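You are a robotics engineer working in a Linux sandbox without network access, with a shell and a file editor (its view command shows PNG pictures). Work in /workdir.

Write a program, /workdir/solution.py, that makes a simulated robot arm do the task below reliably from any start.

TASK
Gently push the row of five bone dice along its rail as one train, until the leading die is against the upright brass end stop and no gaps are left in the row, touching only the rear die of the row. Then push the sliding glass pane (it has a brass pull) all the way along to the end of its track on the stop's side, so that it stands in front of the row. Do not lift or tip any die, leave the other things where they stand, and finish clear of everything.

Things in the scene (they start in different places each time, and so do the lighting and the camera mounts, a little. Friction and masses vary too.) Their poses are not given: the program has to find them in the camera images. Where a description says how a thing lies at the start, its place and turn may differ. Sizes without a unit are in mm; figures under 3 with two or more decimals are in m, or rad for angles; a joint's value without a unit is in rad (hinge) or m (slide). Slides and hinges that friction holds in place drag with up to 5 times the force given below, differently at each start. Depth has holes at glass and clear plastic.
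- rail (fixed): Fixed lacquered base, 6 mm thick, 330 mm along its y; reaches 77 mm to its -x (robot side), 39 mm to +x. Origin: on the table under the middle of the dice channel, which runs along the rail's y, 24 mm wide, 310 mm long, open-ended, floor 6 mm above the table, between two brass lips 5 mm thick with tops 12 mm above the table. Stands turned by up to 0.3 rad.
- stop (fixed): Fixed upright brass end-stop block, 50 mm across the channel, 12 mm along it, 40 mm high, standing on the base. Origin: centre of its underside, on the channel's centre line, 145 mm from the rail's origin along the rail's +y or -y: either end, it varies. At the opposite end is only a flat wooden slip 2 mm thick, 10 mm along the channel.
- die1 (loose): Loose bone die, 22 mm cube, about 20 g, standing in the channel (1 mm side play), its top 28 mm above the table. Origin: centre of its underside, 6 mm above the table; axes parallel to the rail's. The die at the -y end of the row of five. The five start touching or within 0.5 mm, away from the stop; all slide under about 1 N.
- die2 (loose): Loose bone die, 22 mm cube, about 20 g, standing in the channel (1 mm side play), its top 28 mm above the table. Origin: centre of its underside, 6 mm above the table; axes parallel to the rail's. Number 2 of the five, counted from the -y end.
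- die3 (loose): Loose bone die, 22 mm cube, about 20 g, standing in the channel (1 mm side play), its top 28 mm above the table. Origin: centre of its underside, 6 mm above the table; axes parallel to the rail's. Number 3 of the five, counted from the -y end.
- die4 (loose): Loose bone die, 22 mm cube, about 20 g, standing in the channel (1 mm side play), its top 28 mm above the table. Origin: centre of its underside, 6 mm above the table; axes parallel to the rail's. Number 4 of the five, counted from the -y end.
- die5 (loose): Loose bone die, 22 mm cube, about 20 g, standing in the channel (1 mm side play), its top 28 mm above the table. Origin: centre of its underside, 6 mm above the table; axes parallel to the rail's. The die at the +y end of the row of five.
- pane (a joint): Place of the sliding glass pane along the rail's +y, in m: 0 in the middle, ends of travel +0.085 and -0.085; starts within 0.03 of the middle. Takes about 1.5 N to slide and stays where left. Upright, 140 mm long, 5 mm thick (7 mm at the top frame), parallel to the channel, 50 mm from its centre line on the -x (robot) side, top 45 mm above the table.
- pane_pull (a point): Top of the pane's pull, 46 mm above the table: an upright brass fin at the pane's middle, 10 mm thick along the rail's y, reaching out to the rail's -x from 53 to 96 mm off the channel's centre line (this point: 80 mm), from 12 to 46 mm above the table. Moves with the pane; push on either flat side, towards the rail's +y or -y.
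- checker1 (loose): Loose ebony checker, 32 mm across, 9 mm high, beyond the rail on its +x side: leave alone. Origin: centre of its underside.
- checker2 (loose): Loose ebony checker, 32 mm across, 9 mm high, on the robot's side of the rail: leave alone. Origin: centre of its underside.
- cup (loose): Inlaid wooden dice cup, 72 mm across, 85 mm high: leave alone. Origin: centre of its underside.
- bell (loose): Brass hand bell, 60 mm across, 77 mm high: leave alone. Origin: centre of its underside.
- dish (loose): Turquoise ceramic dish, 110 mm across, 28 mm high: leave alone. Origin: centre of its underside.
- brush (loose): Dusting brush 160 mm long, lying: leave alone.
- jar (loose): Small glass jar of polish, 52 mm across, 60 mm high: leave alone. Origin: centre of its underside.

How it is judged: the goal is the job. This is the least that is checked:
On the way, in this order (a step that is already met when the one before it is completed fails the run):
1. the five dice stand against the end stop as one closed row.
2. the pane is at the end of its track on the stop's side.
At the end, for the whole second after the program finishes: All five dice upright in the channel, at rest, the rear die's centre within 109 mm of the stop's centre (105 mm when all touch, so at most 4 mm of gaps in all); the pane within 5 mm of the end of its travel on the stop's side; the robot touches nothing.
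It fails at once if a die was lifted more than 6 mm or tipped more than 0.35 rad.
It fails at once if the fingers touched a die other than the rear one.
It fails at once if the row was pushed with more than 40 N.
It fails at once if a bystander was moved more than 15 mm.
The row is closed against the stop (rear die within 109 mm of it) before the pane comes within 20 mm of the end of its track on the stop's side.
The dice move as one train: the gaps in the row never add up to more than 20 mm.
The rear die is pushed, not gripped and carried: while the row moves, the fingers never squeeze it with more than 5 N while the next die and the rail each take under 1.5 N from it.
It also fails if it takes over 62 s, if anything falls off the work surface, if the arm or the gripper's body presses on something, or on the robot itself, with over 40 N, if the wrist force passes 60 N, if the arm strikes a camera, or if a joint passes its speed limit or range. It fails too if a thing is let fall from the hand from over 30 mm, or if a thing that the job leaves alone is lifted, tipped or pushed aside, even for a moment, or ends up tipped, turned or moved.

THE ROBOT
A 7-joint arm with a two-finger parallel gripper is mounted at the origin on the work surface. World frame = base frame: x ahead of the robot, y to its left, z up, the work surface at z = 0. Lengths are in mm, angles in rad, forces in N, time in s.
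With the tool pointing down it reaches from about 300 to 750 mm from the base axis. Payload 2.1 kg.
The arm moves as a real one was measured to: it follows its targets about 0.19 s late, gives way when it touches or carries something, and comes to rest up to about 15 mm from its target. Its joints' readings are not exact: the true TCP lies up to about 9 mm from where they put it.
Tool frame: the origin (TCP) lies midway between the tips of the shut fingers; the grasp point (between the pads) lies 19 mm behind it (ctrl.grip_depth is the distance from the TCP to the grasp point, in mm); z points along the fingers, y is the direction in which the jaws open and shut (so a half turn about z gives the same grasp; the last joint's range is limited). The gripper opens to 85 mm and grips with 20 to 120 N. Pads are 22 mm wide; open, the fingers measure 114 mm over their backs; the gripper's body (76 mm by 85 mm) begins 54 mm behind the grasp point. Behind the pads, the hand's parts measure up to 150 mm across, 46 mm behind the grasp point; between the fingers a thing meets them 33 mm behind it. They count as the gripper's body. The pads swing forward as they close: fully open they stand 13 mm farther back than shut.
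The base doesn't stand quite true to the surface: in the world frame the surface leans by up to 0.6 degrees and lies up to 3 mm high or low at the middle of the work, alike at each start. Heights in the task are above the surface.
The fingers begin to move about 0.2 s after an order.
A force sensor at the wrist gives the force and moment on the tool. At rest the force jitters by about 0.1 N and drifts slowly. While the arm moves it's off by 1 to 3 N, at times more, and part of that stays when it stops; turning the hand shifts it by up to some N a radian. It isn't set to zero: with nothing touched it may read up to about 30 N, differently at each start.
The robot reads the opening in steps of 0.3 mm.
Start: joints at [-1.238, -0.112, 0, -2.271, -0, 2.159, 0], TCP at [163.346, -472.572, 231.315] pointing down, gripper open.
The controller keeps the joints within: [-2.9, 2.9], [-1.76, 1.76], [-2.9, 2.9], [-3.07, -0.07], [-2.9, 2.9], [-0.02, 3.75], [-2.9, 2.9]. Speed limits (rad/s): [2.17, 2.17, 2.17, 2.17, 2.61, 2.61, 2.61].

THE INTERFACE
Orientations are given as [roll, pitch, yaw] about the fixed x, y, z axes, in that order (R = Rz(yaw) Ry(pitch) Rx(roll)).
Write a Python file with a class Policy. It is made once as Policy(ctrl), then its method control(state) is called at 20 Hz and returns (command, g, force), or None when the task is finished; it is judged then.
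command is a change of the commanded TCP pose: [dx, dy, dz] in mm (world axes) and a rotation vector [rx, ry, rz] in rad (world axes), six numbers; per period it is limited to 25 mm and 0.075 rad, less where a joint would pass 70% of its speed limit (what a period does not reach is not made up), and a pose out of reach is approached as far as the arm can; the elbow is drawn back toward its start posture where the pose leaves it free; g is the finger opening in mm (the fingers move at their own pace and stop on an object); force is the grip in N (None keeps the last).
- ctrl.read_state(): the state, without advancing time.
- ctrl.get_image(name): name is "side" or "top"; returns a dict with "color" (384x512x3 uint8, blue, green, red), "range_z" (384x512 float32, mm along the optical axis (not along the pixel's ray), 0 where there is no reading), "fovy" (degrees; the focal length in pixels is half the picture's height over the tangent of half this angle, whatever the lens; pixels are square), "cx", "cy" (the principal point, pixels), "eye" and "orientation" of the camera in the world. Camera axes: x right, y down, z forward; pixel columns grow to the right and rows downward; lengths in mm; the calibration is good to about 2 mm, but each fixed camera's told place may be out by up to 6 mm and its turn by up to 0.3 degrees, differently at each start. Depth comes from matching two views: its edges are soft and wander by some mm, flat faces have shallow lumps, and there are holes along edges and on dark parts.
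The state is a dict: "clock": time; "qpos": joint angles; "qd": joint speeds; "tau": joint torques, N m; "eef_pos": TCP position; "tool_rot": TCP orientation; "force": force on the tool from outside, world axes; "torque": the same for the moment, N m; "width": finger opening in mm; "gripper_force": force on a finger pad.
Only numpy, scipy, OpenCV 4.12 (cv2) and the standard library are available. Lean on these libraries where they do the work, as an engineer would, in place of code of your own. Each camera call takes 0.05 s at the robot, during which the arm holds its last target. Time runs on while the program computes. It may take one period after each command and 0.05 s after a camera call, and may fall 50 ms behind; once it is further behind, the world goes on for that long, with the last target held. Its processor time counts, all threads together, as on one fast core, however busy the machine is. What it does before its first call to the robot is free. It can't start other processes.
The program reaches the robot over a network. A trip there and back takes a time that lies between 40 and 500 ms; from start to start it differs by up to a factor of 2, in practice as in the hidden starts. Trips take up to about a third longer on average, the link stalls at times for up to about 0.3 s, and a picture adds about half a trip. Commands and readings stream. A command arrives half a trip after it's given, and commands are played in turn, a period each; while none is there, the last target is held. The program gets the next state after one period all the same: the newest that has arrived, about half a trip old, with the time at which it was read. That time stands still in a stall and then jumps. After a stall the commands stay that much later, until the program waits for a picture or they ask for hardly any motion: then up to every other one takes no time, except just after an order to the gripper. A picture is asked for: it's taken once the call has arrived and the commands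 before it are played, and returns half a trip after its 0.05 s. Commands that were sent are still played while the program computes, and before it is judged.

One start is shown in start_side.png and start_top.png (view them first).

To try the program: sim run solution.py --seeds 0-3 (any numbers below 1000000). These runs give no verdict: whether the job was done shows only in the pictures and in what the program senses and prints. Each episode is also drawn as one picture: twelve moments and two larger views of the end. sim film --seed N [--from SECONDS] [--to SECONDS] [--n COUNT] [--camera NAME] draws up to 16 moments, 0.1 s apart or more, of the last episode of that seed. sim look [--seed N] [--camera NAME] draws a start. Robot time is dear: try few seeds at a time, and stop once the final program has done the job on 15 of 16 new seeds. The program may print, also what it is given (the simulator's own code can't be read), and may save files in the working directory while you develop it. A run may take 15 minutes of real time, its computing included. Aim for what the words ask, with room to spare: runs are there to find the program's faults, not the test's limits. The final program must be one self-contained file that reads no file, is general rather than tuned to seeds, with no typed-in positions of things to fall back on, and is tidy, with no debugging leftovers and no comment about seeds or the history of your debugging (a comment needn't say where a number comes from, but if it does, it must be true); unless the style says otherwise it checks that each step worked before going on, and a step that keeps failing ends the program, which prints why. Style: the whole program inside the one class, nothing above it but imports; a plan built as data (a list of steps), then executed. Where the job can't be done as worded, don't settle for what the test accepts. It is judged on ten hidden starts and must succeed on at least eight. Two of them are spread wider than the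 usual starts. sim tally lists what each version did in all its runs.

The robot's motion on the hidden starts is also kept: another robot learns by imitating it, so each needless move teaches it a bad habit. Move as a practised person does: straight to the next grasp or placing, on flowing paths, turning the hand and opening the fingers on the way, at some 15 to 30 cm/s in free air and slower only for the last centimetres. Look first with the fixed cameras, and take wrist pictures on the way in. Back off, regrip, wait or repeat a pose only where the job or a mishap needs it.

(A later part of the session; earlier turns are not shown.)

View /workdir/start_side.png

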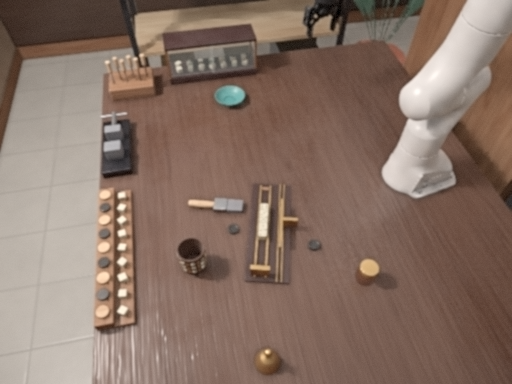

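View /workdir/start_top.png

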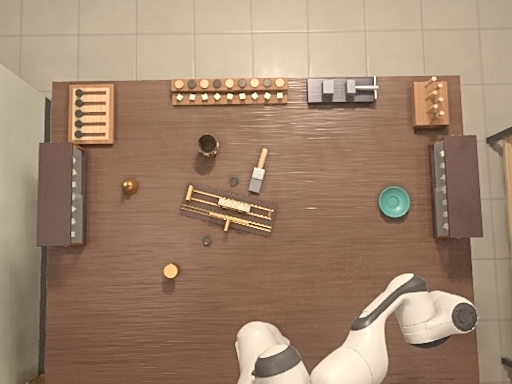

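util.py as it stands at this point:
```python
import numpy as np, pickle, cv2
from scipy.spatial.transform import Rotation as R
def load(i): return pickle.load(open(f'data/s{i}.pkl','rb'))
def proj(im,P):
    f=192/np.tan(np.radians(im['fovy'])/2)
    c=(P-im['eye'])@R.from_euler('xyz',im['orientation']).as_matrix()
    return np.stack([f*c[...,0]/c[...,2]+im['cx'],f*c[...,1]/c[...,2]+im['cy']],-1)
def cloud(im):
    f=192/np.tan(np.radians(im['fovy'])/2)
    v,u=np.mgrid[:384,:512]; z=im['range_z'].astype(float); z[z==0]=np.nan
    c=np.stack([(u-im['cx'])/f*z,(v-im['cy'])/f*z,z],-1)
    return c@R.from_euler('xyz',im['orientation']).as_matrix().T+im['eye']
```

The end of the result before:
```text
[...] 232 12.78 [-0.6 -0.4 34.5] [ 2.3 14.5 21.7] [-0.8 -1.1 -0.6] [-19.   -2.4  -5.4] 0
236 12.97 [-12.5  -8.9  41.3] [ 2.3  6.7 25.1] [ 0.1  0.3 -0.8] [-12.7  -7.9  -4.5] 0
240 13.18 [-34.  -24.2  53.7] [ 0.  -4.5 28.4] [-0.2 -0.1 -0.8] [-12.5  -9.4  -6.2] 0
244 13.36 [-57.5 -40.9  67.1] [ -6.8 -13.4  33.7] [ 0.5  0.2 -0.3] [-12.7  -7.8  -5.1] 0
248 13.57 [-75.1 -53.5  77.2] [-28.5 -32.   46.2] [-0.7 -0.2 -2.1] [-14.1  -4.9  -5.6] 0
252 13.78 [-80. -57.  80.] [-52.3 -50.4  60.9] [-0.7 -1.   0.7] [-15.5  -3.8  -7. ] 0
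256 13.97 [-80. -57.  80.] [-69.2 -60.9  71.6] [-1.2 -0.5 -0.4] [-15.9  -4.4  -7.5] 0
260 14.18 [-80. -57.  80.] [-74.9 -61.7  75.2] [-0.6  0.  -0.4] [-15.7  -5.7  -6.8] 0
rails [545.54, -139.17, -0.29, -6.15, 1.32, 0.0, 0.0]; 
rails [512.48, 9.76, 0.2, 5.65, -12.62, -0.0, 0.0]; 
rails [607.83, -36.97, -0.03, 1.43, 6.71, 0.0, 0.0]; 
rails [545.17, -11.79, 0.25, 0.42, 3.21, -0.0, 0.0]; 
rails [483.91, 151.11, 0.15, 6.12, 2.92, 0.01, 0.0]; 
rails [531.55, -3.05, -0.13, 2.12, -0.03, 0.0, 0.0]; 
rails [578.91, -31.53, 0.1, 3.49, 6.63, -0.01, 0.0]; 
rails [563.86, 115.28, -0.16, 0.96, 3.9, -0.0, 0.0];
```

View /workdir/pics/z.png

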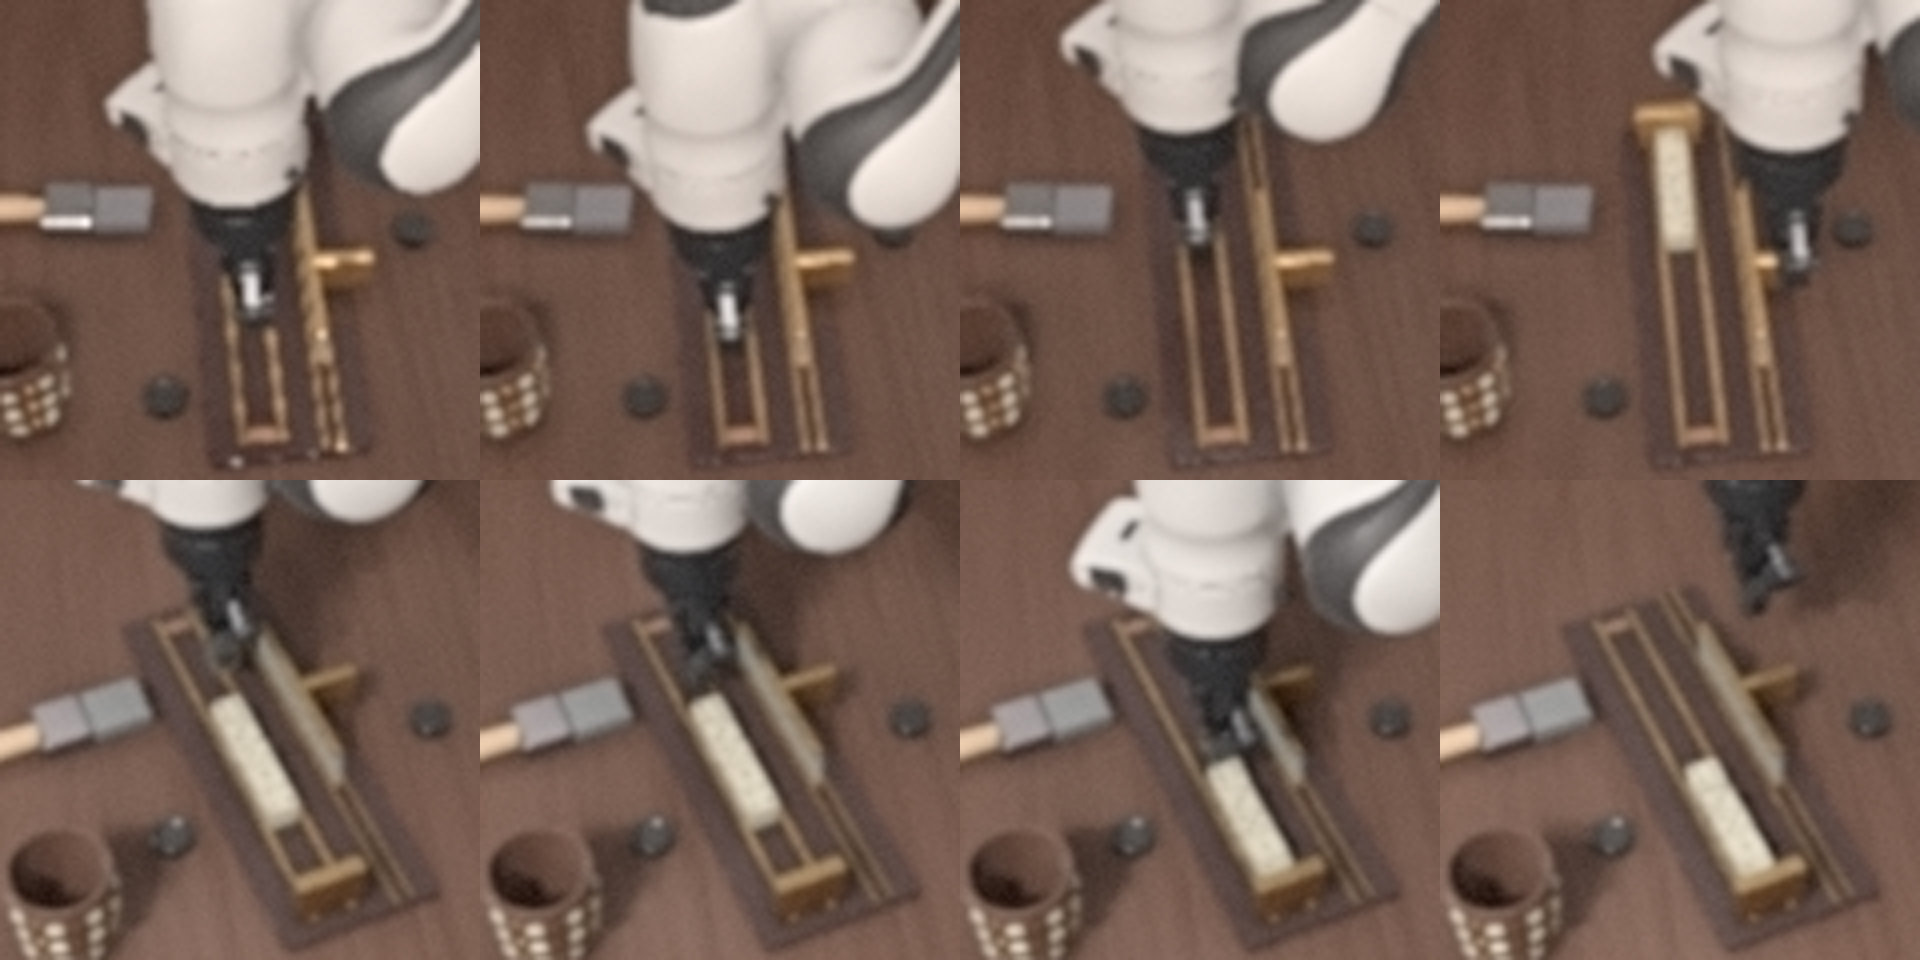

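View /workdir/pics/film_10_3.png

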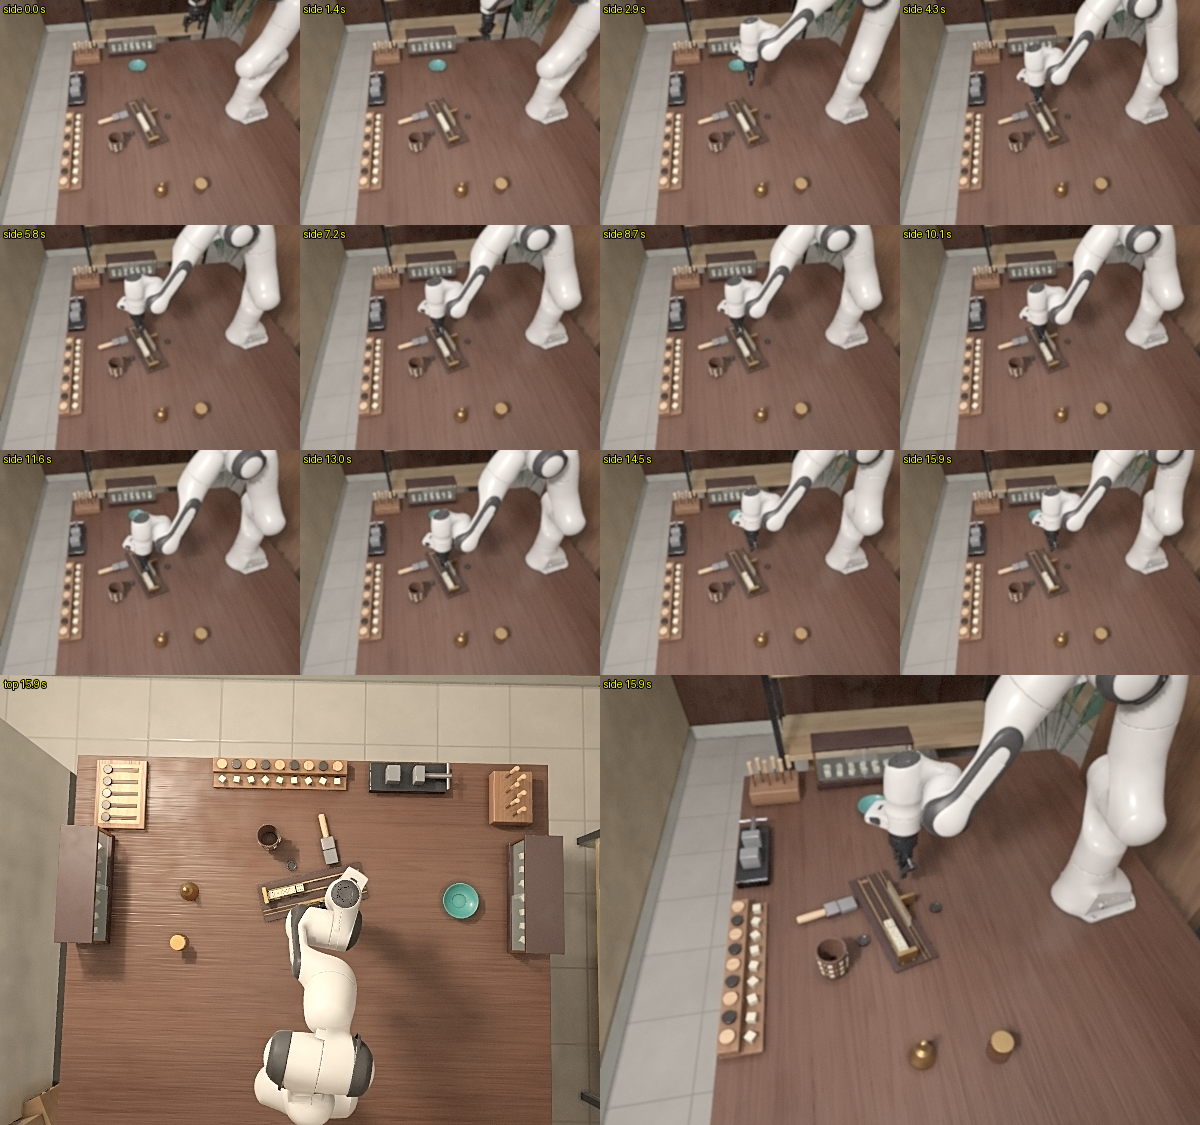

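```bash
cd /workdir; cat > solution.py <<'E'
from collections import Counter, deque, namedtuple

import cv2
import numpy as np
from scipy import ndimage, optimize
from scipy.interpolate import BSpline
from scipy.spatial.transform import Rotation


class Policy:
    """Pushes the dice to their stop, then the pane in front of them, with shut fingers.

    The cameras place the rail, the row and the pull. Touch gives what they cannot give
    closely enough: the height to push at and the moment that a push has arrived.

    Units are mm, s, N and rad. A rail pose is (x, y, yaw) in the world. In the rail's
    frame y runs along the channel and z is the height above the table. Motions are laid
    out in the job's frame, which is the rail's with y counted towards the stop.
    """

    class StepFailed(Exception):
        """A step did not have its effect; the message says why."""

    # After a failure the plan goes on at the step named by `resume`, or ends if there is none.
    Step = namedtuple("Step", "name action resume")
    # A contact that ends a motion along `direction`, expected within `window` of `place`.
    # It is felt as a rise in force of `press`; more than `limit` anywhere is a collision.
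    Contact = namedtuple("Contact", "what place direction window press limit")

    # The things.
    LIP_X, LIP_TOP = 14.5, 12.0
    TRACK_X = -50.0
    STOP_Y, STOP_HALF, STOP_TOP = 145.0, 6.0, 40.0
    ROW_HALF, DIE_TOP = 55.0, 28.0
    ROW_HOME = STOP_Y - STOP_HALF - ROW_HALF
    PULL_X, PULL_HALF, PULL_TOP = -84.0, 5.0, 46.0
    PANE_HOME = 85.0

    # The motions.
    PERIOD = 0.05
    FINGER_HALF = 8.0
    RUN_UP = 24.0
    ROW_PUSH_Z, PANE_PUSH_Z, HOP_Z, CLEAR_Z = 17.5, 29.0, 85.0, 130.0
    FREE, NEAR, PUSH, CREEP = 280.0, 160.0, 65.0, 25.0
    ACCELERATION = 600.0
    TRIM_GAIN, TRIM_LIMIT = 1.5, 15.0

    # The pictures.
    BLUE, GREEN = 0, 1
    MIN_MATCH, MIN_CONTRAST = 0.3, 8.0

    def __init__(self, ctrl):
        self.ctrl = ctrl
        self.state = ctrl.read_state()
        self.history = deque(maxlen=8)
        self.target = np.array(self.state["eef_pos"], float)
        self.yaw = self.state["tool_rot"][2]
        self.trim = np.zeros(3)
        self.felt_offset = np.zeros(3)
        self.rail = None
        self.commands = self.execute([
            self.Step("survey", self.survey, resume="survey"),
            self.Step("land behind the row", self.land, resume="land behind the row"),
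            self.Step("push the row", self.push_row, resume="land behind the row"),
            self.Step("push the pane", self.push_pane, resume="push the pane"),
            self.Step("withdraw", self.withdraw, resume=None),
            self.Step("check the pane", self.check_pane, resume="push the pane"),
            self.Step("check the row", self.check_row, resume=None),
        ])

    def control(self, state):
        self.state = state
        if not self.history or state["clock"] > self.history[-1]["clock"]:
            self.history.append(state)
        return next(self.commands, None)

    def execute(self, plan, tries=3):
        """Yields the plan's commands. Steps that move are generators; steps that look are not."""
        names = [step.name for step in plan]
        failures = Counter()
        index = 0
        while index < len(plan):
            step = plan[index]
            try:
                yield from step.action() or ()
                index += 1
            except self.StepFailed as failure:
                print(f"'{step.name}' failed: {failure}")
                failures[step.name] += 1
                if self.rail is not None and self.tip()[2] < self.HOP_Z:
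                    yield from self.withdraw()
                if step.resume is None or failures[step.name] == tries:
                    print(f"Giving up at '{step.name}': {failure}")
                    return
                index = names.index(step.resume)
        print("Done: the row is against the stop and the pane stands in front of it.")

    # ------------------------------------------------------------------ the steps

    def survey(self):
        """Finds the rail, the stop's end, the row and the pull."""
        top, side = self.look("top"), self.look("side")
        top["edges"] = (-1, 1)
        top["rail"] = self.align_to_lips(top, self.find_rail(top))
        stop = self.find_stop(top)
        if abs(abs(stop) - self.STOP_Y) > 50:
            raise self.StepFailed("no stop at either end of the rail")
        self.ahead = np.sign(stop)
        centred = self.shifted(top["rail"], y=stop - self.ahead * self.STOP_Y)
        top["rail"] = self.align_to_lips(top, centred)
        row, pull = self.find_row(top), self.find_pull(top)

        # Seen aslant, a top face is outlined only at its far edge.
        side["edges"] = (np.sign(top["rail"][1] - side["eye"][1]),)
        side["rail"] = self.align_to_lips(side, top["rail"])
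        side["rail"] = self.shifted(side["rail"], y=self.find_row(side) - row)
        if np.linalg.norm(side["rail"][:2] - top["rail"][:2]) > 35:
            raise self.StepFailed("the two cameras disagree about the rail")

        self.rail = (top["rail"] + side["rail"]) / 2
        self.row, self.pull = self.ahead * row, self.ahead * pull
        self.side = side

    def land(self):
        """Swings to behind the rear die and lightly touches the lips to learn their height."""
        y = self.row - self.ROW_HALF - self.FINGER_HALF - self.RUN_UP
        lips = self.Contact("channel's lips", (0, y, self.LIP_TOP), (0, 0, -1),
                            window=13, press=2.5, limit=15)
        yield from self.follow([(0, y, self.CLEAR_Z + 20, self.FREE),
                                (0, y, self.LIP_TOP + 35, self.NEAR),
                                (0, y, self.LIP_TOP + 15, self.CREEP),
                                (0, y, self.LIP_TOP + 5, self.CREEP),
                                (0, y, self.LIP_TOP - 40, self.CREEP)], lips, yaw=self.rail[2])

    def push_row(self):
        """Pushes the rear die until the row is felt to be solid, one row's length from the stop."""
        y, z = self.tip()[1], self.ROW_PUSH_Z
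        home = self.ROW_HOME - self.ROW_HALF - self.FINGER_HALF
        stop = self.Contact("end stop", (0, home, z), (0, 1, 0), window=18, press=3, limit=15)
        yield from self.follow([(0, y, z + 2, self.PUSH),
                                (0, y + self.RUN_UP / 2, z, self.PUSH),
                                *self.stroke(stop)], stop)

    def push_pane(self):
        """Backs off the die, hops over the pane and pushes its pull to the end of the track."""
        x, y, z = self.tip()
        behind = self.PULL_HALF + self.FINGER_HALF
        start = self.pull - behind - self.RUN_UP
        end = self.Contact("end of the track",
                           (self.PULL_X, self.PANE_HOME - behind, self.PANE_PUSH_Z), (0, 1, 0),
                           window=12, press=4, limit=25)
        lift = [(x, y - 16, z, self.NEAR), (x, y - 22, self.HOP_Z, self.NEAR)]
        yield from self.follow([*(lift if z < self.HOP_Z else ()),
                                (self.PULL_X, start - 4, self.HOP_Z, self.NEAR),
                                (self.PULL_X, start - 4, self.PULL_TOP, self.NEAR),
                                (self.PULL_X, start, self.PANE_PUSH_Z, self.PUSH),
                                (self.PULL_X, start + self.RUN_UP, self.PANE_PUSH_Z, self.PUSH),
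                                *self.stroke(end)], end)

    def withdraw(self):
        """Backs off what was pushed and rises clear of everything."""
        x, y, z = self.tip()
        yield from self.follow([(x, y - 14, z + 4, self.NEAR),
                                (x, y - 18, z + 30, self.NEAR),
                                (x, y - 18, self.CLEAR_Z, self.FREE)])

    def check_pane(self):
        self.side.update(self.look("side"))
        short = self.PANE_HOME - self.ahead * self.find_pull(self.side)
        if short > 5:
            raise self.StepFailed(f"the pane is seen {short:.0f} mm short of its end")

    def check_row(self):
        short = self.ROW_HOME - self.ahead * self.find_row(self.side)
        if short > 4:
            raise self.StepFailed(f"the row is seen {short:.0f} mm short of the stop")

    # ------------------------------------------------------------------ frames

    @staticmethod
    def to_world(rail, x, y, z):
        x, y, z = np.broadcast_arrays(x, y, z)
        cos, sin = np.cos(rail[2]), np.sin(rail[2])
        return np.stack([rail[0] + cos * x - sin * y, rail[1] + sin * x + cos * y, z], -1)

    def shifted(self, rail, x=0.0, y=0.0, turn=0.0):
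        return np.r_[self.to_world(rail, x, y, 0.0)[:2], rail[2] + turn]

    def job_frame(self):
        """The job's origin, corrected by what has been touched, and its axes as rows."""
        axes = self.to_world((0, 0, self.rail[2]), *np.diag([1, self.ahead, 1]))
        return np.r_[self.rail[:2], 0] + self.felt_offset @ axes, axes

    def tip(self):
        """Where the fingertips are in the job's frame."""
        origin, axes = self.job_frame()
        return axes @ (self.state["eef_pos"] - origin)

    # ------------------------------------------------------------------ moving

    def stroke(self, contact):
        """The end of a push: it slows before the contact and aims past it, as the arm gives way."""
        x, y, z = contact.place
        return [(x, y - 20, z, self.PUSH), (x, y - 6, z, self.CREEP),
                (x, y, z, self.CREEP), (x, y + 60, z, self.CREEP)]

    def lay_path(self, corners):
        """A spline from the present target, shaped by corners (x, y, z, speed) of the job's frame.

        Returns close-set world points, and the speed and the time at each.
        """
        origin, axes = self.job_frame()
        corners = np.array([(*axes @ (self.target - origin), corners[0][3]), *corners])
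        knots = np.r_[0, 0, np.linspace(0, 1, len(corners) - 1), 1, 1]
        curve = BSpline(knots, corners, 2)(np.linspace(0, 1, 1500))
        points = origin + curve[:, :3] @ axes
        lengths = np.linalg.norm(np.diff(points, axis=0), axis=1)
        ramp = 2 * self.ACCELERATION * np.r_[0, np.cumsum(lengths)]
        squared = np.r_[0, curve[1:-1, 3] ** 2, 0]
        squared = np.minimum.accumulate(squared - ramp) + ramp
        squared = np.minimum.accumulate((squared + ramp)[::-1])[::-1] - ramp
        speeds = np.sqrt(np.maximum(squared, 1.0))
        return points, speeds, np.r_[0, np.cumsum(2 * lengths / (speeds[1:] + speeds[:-1]))]

    def follow(self, corners, contact=None, yaw=None):
        """Moves along a path, turning to `yaw` on the way, to its end or until `contact`."""
        points, speeds, times = self.lay_path(corners)
        first_yaw, turn = self.yaw, 0.0 if yaw is None else yaw - self.yaw
        turn_time = times[speeds > speeds.max() / 2][-1]
        free_force = sliding_force = self.usual_force()
        for time in np.arange(0, times[-1], self.PERIOD) + self.PERIOD:
            if contact:
                if np.linalg.norm(self.state["force"] - free_force) > contact.limit:
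                    yield from self.ease_off()
                    raise self.StepFailed(f"blocked on the way to the {contact.what}")
                past = (self.tip() - contact.place) @ contact.direction
                if past < -contact.window:
                    sliding_force = self.usual_force()
                elif self.is_held_up(contact, sliding_force):
                    self.felt_offset += past * np.array(contact.direction)
                    yield from self.ease_off()
                    return
            target = np.array([np.interp(time, times, column) for column in points.T])
            turned = np.sin(np.pi / 2 * min(time / turn_time, 1)) ** 2
            slow = np.interp(time, times, speeds) < 0.75 * self.NEAR
            yield self.command(target, first_yaw + turned * turn,
                               self.trimmed(points) if slow else self.trim)
        if contact:
            yield from self.ease_off()
            raise self.StepFailed(f"the {contact.what} was not felt")

    def trimmed(self, points):
        """The trim, moved on so as to take up the arm's sag and drift off the path."""
        errors = points - self.state["eef_pos"]
        error = errors[np.linalg.norm(errors, axis=1).argmin()]
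        return np.clip(self.trim + self.TRIM_GAIN * self.PERIOD * error,
                       -self.TRIM_LIMIT, self.TRIM_LIMIT)

    def usual_force(self):
        return np.median([state["force"] for state in self.history], 0)

    def is_held_up(self, contact, sliding_force):
        """Whether the fingers have come to a stand against a rising force."""
        direction = contact.direction @ self.job_frame()[1]
        recent = list(self.history)[-4:]
        first, last = recent[0], recent[-1]
        advance = (last["eef_pos"] - first["eef_pos"]) @ direction
        press = min((sliding_force - state["force"]) @ direction for state in recent[-2:])
        return press > contact.press and advance < 0.4 * self.CREEP * (last["clock"] - first["clock"])

    def ease_off(self):
        """Takes the load off a contact by bringing the target back to where the fingers are."""
        for target in np.linspace(self.target, self.state["eef_pos"], 4)[1:]:
            yield self.command(target, self.yaw, self.trim)

    def command(self, target, yaw, trim):
        change = np.r_[target + trim - self.target - self.trim, 0, 0, yaw - self.yaw]
        self.target, self.yaw, self.trim = target, yaw, trim
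        return change, 0.0, 20.0

    # ------------------------------------------------------------------ seeing

    def look(self, name):
        view = dict(self.ctrl.get_image(name))
        view["focal"] = view["color"].shape[0] / 2 / np.tan(np.radians(view["fovy"]) / 2)
        view["axes"] = Rotation.from_euler("xyz", view["orientation"]).as_matrix()
        view["color"] = cv2.GaussianBlur(view["color"].astype(np.float32), (0, 0), 0.6)
        return view

    def sample(self, view, rail, xs, ys, z, channel=GREEN):
        """The picture's brightness on the level grid xs by ys of the rail's frame."""
        points = self.to_world(rail, np.asarray(xs)[:, None], np.asarray(ys)[None], z)
        seen = (points - view["eye"]) @ view["axes"]
        col = view["focal"] * seen[..., 0] / seen[..., 2] + view["cx"]
        row = view["focal"] * seen[..., 1] / seen[..., 2] + view["cy"]
        return ndimage.map_coordinates(view["color"][..., channel], [row, col], order=1,
                                       mode="nearest")

    def find_rail(self, view):
        """A rough rail pose: where the bright pattern of lips, track and dice matches best."""
        def detail(image):
            return cv2.GaussianBlur(image, (0, 0), 0.7) - cv2.GaussianBlur(image, (0, 0), 5)

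        xs, ys = np.arange(180, 900, 3), np.arange(-600, 600, 3)
        table = detail(self.sample(view, (0, 0, 0), xs, ys, self.LIP_TOP))
        across, along = np.mgrid[-135:136:3, -180:181:3]
        matches = []
        for yaw in np.arange(-0.5, 0.51, 0.025):
            x, y, _ = np.moveaxis(self.to_world((0, 0, -yaw), across, along, 0), -1, 0)
            brass = (abs(abs(x) - self.LIP_X) < 3) | (abs(x - self.TRACK_X) < 7)
            pattern = brass & (abs(y) < 155) | (abs(x) < 12) & (abs(y) < 45)
            scores = cv2.matchTemplate(table, detail(pattern.astype(np.float32)),
                                       cv2.TM_CCOEFF_NORMED)
            _, score, _, (col, row) = cv2.minMaxLoc(scores)
            matches.append((score, xs[row] - across[0, 0], ys[col] - along[0, 0], yaw))
        score, *rail = max(matches)
        if score < self.MIN_MATCH:
            raise self.StepFailed("the rail is not to be seen")
        return np.array(rail)

    def align_to_lips(self, view, rail):
        """Refines the rail's sideways place and its turn on the channel's two bright lips."""
        xs = np.add.outer([-self.LIP_X, self.LIP_X], [-6.5, 0, 6.5]).ravel()
        weights = np.tile([1, -2, 1], 2)
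        ys = np.r_[-135:-70:4, 71:136:4]

        def pose(shift):
            return self.shifted(rail, x=shift[0], turn=shift[1] / self.STOP_Y)

        def cost(shift):
            return weights @ self.sample(view, pose(shift), xs, ys, self.LIP_TOP).mean(1)

        rough = optimize.brute(cost, (slice(-20, 21, 2), slice(-3, 4, 3)), finish=None)
        options = {"initial_simplex": rough + np.eye(3, 2), "xatol": 0.1, "fatol": 0.1}
        return pose(optimize.minimize(cost, rough, method="Nelder-Mead", options=options).x)

    def find_face(self, view, what, xs, z, half, reach, channel=GREEN):
        """The rail y, within `reach` of 0, of the middle of a bright top face 2 * `half` long."""
        step, band = 0.25, 7.0
        ys = np.arange(-reach - half - 2 * band, reach + half + 2 * band, step)
        profile = self.sample(view, view["rail"], xs, ys, z, channel).mean(0)
        profile = ndimage.uniform_filter1d(profile, int(band / step) + 1)
        middles = np.arange(-reach, reach, step)
        contrast = np.mean([np.interp(middles + edge * (half - band / 2), ys, profile)
                            - np.interp(middles + edge * (half + band / 2), ys, profile)
                            for edge in view["edges"]], 0)
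        if contrast.max() < self.MIN_CONTRAST:
            raise self.StepFailed(f"the {what} is not to be seen")
        return middles[contrast.argmax()]

    def find_stop(self, view):
        return self.find_face(view, "stop", [-22, -20, 0, 20, 22], self.STOP_TOP,
                              self.STOP_HALF, reach=200)

    def find_row(self, view):
        return self.find_face(view, "row of dice", np.arange(-7, 8, 2), self.DIE_TOP,
                              self.ROW_HALF, reach=95, channel=self.BLUE)

    def find_pull(self, view):
        return self.find_face(view, "pane's pull", np.arange(-90, -67, 2), self.PULL_TOP,
                              self.PULL_HALF, reach=95)
E
cat > wrap.txt <<'E'


Base=Policy
class Policy(Base):
    def __init__(s,c):
        s.log=[]; s.ims=[]; s.ph=0; super().__init__(c)
    def look(s,n):
        v=super().look(n); s.ims.append(v); return dict(v)
    def find_face(s,v,w,*a,**k):
        r=super().find_face(v,w,*a,**k); print(w[:4],r,end='; '); return r
    def follow(s,*a,**k):
        s.ph+=1
        yield from super().follow(*a,**k)
        print('t=%.1f'%s.state['clock'],s.felt_offset.round(1),end='; ')
    def control(s,st):
        r=super().control(st); s.log.append((s.ph,s.target.copy(),s.trim.copy(),st))
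        if r is None:
            import pickle,time
            f='data/r%d.pkl'%(s.ims[0]['eye'][0]*1000); print(f,s.rail.round(2),s.ahead)
            pickle.dump(dict(log=s.log,ims=s.ims,rail=s.rail,a=s.ahead,frame=s.job_frame(),side=s.side,pull=s.pull,row=s.row),open(f,'wb'))
        return r
E
cat > a2.py <<'E'
from util import *
import sys
np.set_printoptions(suppress=True,linewidth=200,precision=1)
d=pickle.load(open(sys.argv[1],'rb')); o,M=d['frame']
for k,(ph,t,tr,s) in enumerate(d['log']):
    if k%3==0 and k>40: print(ph,'%.2f'%s['clock'],M@(t-o),M@(s['eef_pos']-o),'trim',M@tr,'F',M@(s['force']-d['log'][0][3]['force']))
E
cat solution.py wrap.txt > dbg.py; sim run dbg.py --seeds 0-3; python3 a2.py data/r364857.pkl
```

```text
seed 0: ran (22.43 s, 0.05 s of it while the program computed)
  peaks (forces smoothed over 0.04 s; joint_speed as a share of its limit): {'wrist_N': 11.81, 'joint_speed': 0.25}
  printed:
    stop -146.25; row  18.75; pane 31.0; row  18.25; 'land behind the row' failed: blocked on the way to the channel's lips
    t=5.6 [0. 0. 0.]; 'land behind the row' failed: blocked on the way to the channel's lips
    t=8.6 [0. 0. 0.]; t=10.9 [0. 0. 2.]; t=14.1 [0. 0. 2.]; t=19.1 [ 0.  -0.4  2. ]; t=20.0 [ 0.  -0.4  2. ]; pane -82.5; row  -78.5; 'check the row' failed: the row is seen 6 mm short of the stop
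    t=21.0 [ 0.  -0.4  2. ]; Giving up at 'check the row': the row is seen 6 mm short of the stop
    data/r357695.pkl [ 5.4242e+02 -1.3849e+02 -2.9000e-01] -1.0
seed 1: ran (15.67 s, 0.05 s of it while the program computed)
  peaks (forces smoothed over 0.04 s; joint_speed as a share of its limit): {'wrist_N': 13.95, 'joint_speed': 0.29}
  printed:
    stop -174.75; row  19.5; pane 19.5; row  6.0; t=4.8 [0.  0.  1.1]; t=8.3 [0.  5.6 1.1]; t=13.3 [0.  5.3 1.1]; t=14.2 [0.  5.3 1.1]; pane -81.75; row  -79.75; 'check the row' failed: the row is seen 4 mm short of the stop
    Giving up at 'check the row': the row is seen 4 mm short of the stop
    data/r340351.pkl [5.1532e+02 3.4500e+00 2.0000e-01] -1.0
seed 2: ran (15.25 s, 0.06 s of it while the program computed)
  peaks (forces smoothed over 0.04 s; joint_speed as a share of its limit): {'wrist_N': 14.38, 'joint_speed': 0.26}
  printed:
    stop -137.0; row  -23.25; pane 20.25; row  -16.5; t=4.8 [0.  0.  1.7]; t=7.5 [0.  4.5 1.7]; t=12.8 [0.  3.9 1.7]; t=13.7 [0.  3.9 1.7]; pane -81.0; row  -80.0; Done: the row is against the stop and the pane stands in front of it.
    data/r351821.pkl [ 6.0855e+02 -3.3610e+01 -3.0000e-02] -1.0
seed 3: ran (14.58 s, 0.05 s of it while the program computed)
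  peaks (forces smoothed over 0.04 s; joint_speed as a share of its limit): {'wrist_N': 11.49, 'joint_speed': 0.25}
  printed:
    stop 142.5; row  14.0; pane -17.0; row  17.0; t=4.6 [0.  0.  0.2]; t=7.2 [ 0.  -5.9  0.2]; t=12.1 [ 0.  -4.8  0.2]; t=13.0 [ 0.  -4.8  0.2]; pane 86.75; row  84.5; Done: the row is against the stop and the pane stands in front of it.
    data/r364857.pkl [ 5.4532e+02 -1.0200e+01  2.5000e-01] 1.0
seed 0 drawn, picture: /workdir/pics/film_14_0.png
seed 1 drawn, picture: /workdir/pics/film_14_1.png
seed 2 drawn, picture: /workdir/pics/film_14_2.png
seed 3 drawn, picture: /workdir/pics/film_14_3.png
4 run
1 2.51 [-40.7 -91.5 130.5] [-124.6 -128.3  158.4] trim [ 0. -0.  0.] F [-1.2 -0.4 -0.4]
1 2.66 [-11.9 -75.  115.2] [ -92.7 -110.   149.4] trim [ 0. -0.  0.] F [ 0.4 -0.2 -1.7]
1 2.81 [  0.  -68.2  87.3] [-61.8 -92.4 138.8] trim [ 0. -0.  0.] F [-0.2 -0.3 -0.5]
1 2.95 [  0.  -68.2  59.5] [-34.1 -76.5 126.4] trim [ 0. -0.  0.] F [-0.7 -0.3 -0.5]
1 3.10 [  0.  -68.2  39.1] [-11.6 -62.9 105.7] trim [ 0.6 -0.6  0.2] F [-0.4  1.   0.4]
1 3.25 [  0.  -68.2  28.6] [ -6.5 -60.2  75.1] trim [ 2.1 -2.4  0.2] F [ 0.1 -0.5 -1.1]
1 3.41 [  0.  -68.2  23.6] [ -8.3 -63.1  46.1] trim [ 3.9 -3.8  0.2] F [-0.8 -0.2 -1.1]
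1 3.56 [  0.  -68.2  19.8] [ -7.7 -65.6  30.4] trim [ 5.7 -4.5  0.2] F [-0.9  0.4 -0.9]
1 3.71 [  0.  -68.2  16. ] [ -5.1 -67.6  24.6] trim [ 7.  -4.8  0.2] F [-0.6  0.  -0.7]
1 3.85 [  0.  -68.2  12.3] [ -2.6 -68.9  22.5] trim [ 7.8 -4.7  0.2] F [-0.7  0.1 -0.4]
1 4.01 [  0.  -68.2   8.5] [ -0.8 -70.   19.8] trim [ 8.1 -4.4  0.2] F [-0.2 -0.2 -0.1]
1 4.16 [  0.  -68.2   4.8] [ -0.  -70.7  16.1] trim [ 8.1 -3.9  0.2] F [-0.1 -0.2 -0.4]
1 4.31 [  0.  -68.2   1. ] [  1.  -71.1  13. ] trim [ 8.  -3.3  0.2] F [-0.2 -0.1  0.5]
1 4.46 [  1.2 -70.3   7.9] [  2.1 -71.3  11.6] trim [ 7.9 -3.1  0.2] F [-1.   0.2  3.5]
2 4.61 [  1.1 -71.   15. ] [  3.1 -71.3  10.2] trim [ 7.8 -3.   0.4] F [-0.   0.   0.7]
2 4.76 [ -0.  -63.3  18.2] [  3.6 -71.3   8.4] trim [ 7.4 -3.1  1.2] F [-0.7  0.6 -1.2]
2 4.90 [  0.  -53.5  17.8] [  5.2 -73.1   9.7] trim [ 6.8 -2.8  1.8] F [-2.8  1.6 -0.7]
2 5.06 [  0.  -43.8  17.6] [  5.2 -72.7   9.7] trim [ 6.  -2.4  2.3] F [-2.6 -2.5 -1.4]
2 5.21 [ -0.  -34.   17.5] [  5.3 -69.   10.2] trim [ 5.2 -2.5  2.8] F [-2.9 -2.9 -1.1]
2 5.36 [  0.  -24.3  17.5] [  5.4 -58.9  11.2] trim [ 4.2 -2.8  4. ] F [-1.7 -2.1 -0.4]
2 5.50 [  0.  -14.6  17.5] [  7.1 -45.8  13. ] trim [ 2.7 -2.8  5.2] F [-0.7 -0.7 -0.8]
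2 5.66 [ 0.  -5.1 17.5] [  7.6 -32.3  14.6] trim [ 1.  -2.8  5.9] F [-0.3 -0.1 -0.3]
2 5.81 [ 0.   3.9 17.5] [  5.9 -22.4  15.8] trim [-0.5 -2.8  6.4] F [-0.2 -0.4 -0.4]
2 5.95 [ 0.  11.8 17.5] [  4.1 -14.   16.9] trim [-1.6 -2.8  6.6] F [ 0.  -0.5 -0.5]
2 6.11 [ 0.  17.7 17.5] [ 2.3 -4.6 17.8] trim [-2.2 -2.8  6.6] F [-0.1 -0.4 -0. ]
2 6.26 [ 0.  21.9 17.5] [ 0.9  3.8 18.3] trim [-2.5 -2.8  6.5] F [-0.2  0.2 -0.1]
2 6.41 [ 0.  25.7 17.5] [-0.1 10.7 18.6] trim [-2.6 -2.8  6.3] F [ 0.2  0.  -0.4]
2 6.56 [-0.  29.4 17.5] [-0.7 15.3 18.7] trim [-2.4 -2.8  6. ] F [-0.3 -0.2  0.1]
2 6.71 [ 0.  33.2 17.5] [-1.  18.6 18.8] trim [-2.2 -2.8  5.7] F [-0.2 -0.2 -0.1]
2 6.85 [ 0.  36.9 17.5] [-0.8 19.7 19. ] trim [-2.  -2.8  5.4] F [-0.6 -2.5 -0.2]
2 7.00 [ 0.  40.7 17.5] [-0.8 19.8 19.2] trim [-1.9 -2.8  5. ] F [-0.5 -3.7  0.2]
2 7.16 [-0.7 19.9 19.3] [-0.4 20.1 19.6] trim [-1.9 -2.8  5. ] F [-0.5 -5.5  0.3]
3 7.31 [-0.5 13.3 21.2] [-0.1 19.9 20. ] trim [-2.  -2.8  4.9] F [-0.5 -3.7 -0.2]
3 7.46 [-0.3  3.4 38. ] [-0.6 18.2 19.9] trim [-2.  -2.8  4.9] F [-0.6  0.2 -0.5]
3 7.61 [-1.3 -0.4 61.6] [-1.8 13.8 19.8] trim [-2.  -2.8  4.9] F [-0.5  0.1 -0.4]
3 7.76 [-13.6 -10.4  78.8] [-1.6  6.7 23.4] trim [-2.  -2.8  4.9] F [-0.9  0.2 -1.6]
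3 7.91 [-32.4 -23.8  84.5] [-0.2 -1.9 39.1] trim [-2.  -2.8  4.9] F [-0.9 -0.2 -1. ]
3 8.06 [-52.2 -37.4  84.7] [-1.3 -9.3 63.1] trim [-2.  -2.8  4.9] F [ 0.4 -0.  -0.1]
3 8.21 [-71.7 -50.7  80.9] [-11.2 -21.5  80.9] trim [-2.  -2.8  4.9] F [-0.6  0.2  0. ]
3 8.35 [-84.  -59.1  64.5] [-30.8 -35.7  85.4] trim [-2.  -2.8  4.9] F [ 0.3 -0.2  0.5]
3 8.51 [-84.  -57.9  41.9] [-56.9 -50.2  83.1] trim [-2.  -2.8  4.9] F [-0.  -0.4 -0.1]
3 8.66 [-84.  -50.9  30.3] [-76.8 -61.7  76.6] trim [-2.8 -1.6  4.8] F [-1.  -0.3  0.7]
3 8.81 [-84.  -41.1  29. ] [-87.5 -64.5  62.8] trim [-2.5 -0.3  4.7] F [-1.2 -1.   0.3]
3 8.96 [-84.  -31.3  29. ] [-91.5 -61.   45.2] trim [-1.1  0.5  4.8] F [ 0.  -0.8 -1. ]
3 9.11 [-84.  -21.6  29. ] [-92.6 -53.5  33.8] trim [0.8 0.6 4.7] F [-0.1 -0.6 -1.4]
3 9.26 [-84.  -11.8  29. ] [-90.1 -42.9  31.4] trim [2.4 0.4 4.2] F [-0.9 -0.1 -0.3]
3 9.41 [-84.   -2.1  29. ] [-86.3 -32.   30.7] trim [3.3 0.4 3.8] F [-0.6 -0.3 -0.3]
3 9.56 [-84.    7.7  29. ] [-85.9 -26.8  30.5] trim [3.7 0.5 3.4] F [-2.7 -4.5  2.3]
3 9.71 [-84.   17.4  29. ] [-85.9 -21.8  30.4] trim [4.1 0.5 3.1] F [-3.7 -4.6  2.5]
3 9.86 [-84.   27.1  29. ] [-85.8 -12.5  30.3] trim [4.5 0.5 2.8] F [-3.8 -4.4  2.2]
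3 10.01 [-84.   36.6  29. ] [-85.5  -1.7  30.1] trim [4.9 0.5 2.5] F [-3.6 -4.1  2.3]
3 10.15 [-84.   45.6  29. ] [-85.    8.1  29.7] trim [5.2 0.5 2.4] F [-3.7 -4.2  2.4]
3 10.31 [-84.   53.9  29. ] [-84.6  18.5  29.3] trim [5.3 0.4 2.3] F [-4.2 -4.2  2.4]
3 10.46 [-84.   60.7  29. ] [-84.2  27.8  29. ] trim [5.4 0.4 2.2] F [-4.5 -4.1  2.5]
3 10.61 [-84.   65.5  29. ] [-83.9  36.7  28.8] trim [5.4 0.4 2.3] F [-3.5 -4.3  2.1]
3 10.76 [-84.   69.3  29. ] [-83.8  44.8  28.7] trim [5.4 0.4 2.3] F [-3.3 -3.8  1.8]
3 10.91 [-84.  73.  29.] [-83.8  51.   28.7] trim [5.3 0.4 2.4] F [-3.4 -3.8  2.5]
3 11.05 [-84.   76.8  29. ] [-83.8  55.   28.7] trim [5.3 0.4 2.5] F [-3.3 -3.9  2.3]
3 11.21 [-84.   80.5  29. ] [-83.8  58.6  28.7] trim [5.2 0.4 2.5] F [-3.  -3.9  2.3]
3 11.36 [-84.   84.3  29. ] [-83.7  62.2  28.7] trim [5.2 0.4 2.6] F [-3.2 -3.7  2.1]
3 11.51 [-84.  88.  29.] [-83.7  65.8  28.7] trim [5.1 0.4 2.7] F [-3.1 -3.7  1.7]
3 11.66 [-84.   91.8  29. ] [-83.7  69.5  28.6] trim [5.  0.4 2.8] F [-3.  -4.   1.9]
3 11.80 [-84.   95.5  29. ] [-83.7  72.   28.7] trim [5.  0.4 2.8] F [-2.9 -7.3 -0.4]
3 11.95 [-83.8  80.3  28.8] [-83.7  72.   28.7] trim [4.9 0.4 2.9] F [-3.  -8.6  1.1]
4 12.11 [-83.7  69.1  29.7] [-83.7  72.1  28.7] trim [4.9 0.4 2.9] F [ -3.3 -10.9   1.1]
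4 12.26 [-83.7  57.7  40.1] [-83.7  71.7  28.7] trim [4.9 0.4 2.9] F [-2.2 -4.6  0.7]
4 12.41 [-83.7  54.9  64.6] [-83.2  71.3  28.9] trim [4.9 0.4 2.9] F [-0.4 -0.2 -0.3]
4 12.56 [-83.7  54.3  94.3] [-82.2  68.1  30.1] trim [4.9 0.4 2.9] F [ 0.   0.5 -1.2]
4 12.70 [-83.7  54.1 118.6] [-78.5  59.5  39.2] trim [4.5 0.3 2.8] F [-0.3  0.2 -1.8]
4 12.85 [-83.7  54.1 129.4] [-76.   53.9  61.6] trim [3.  0.4 2.8] F [-0.6 -0.6 -1.9]
```

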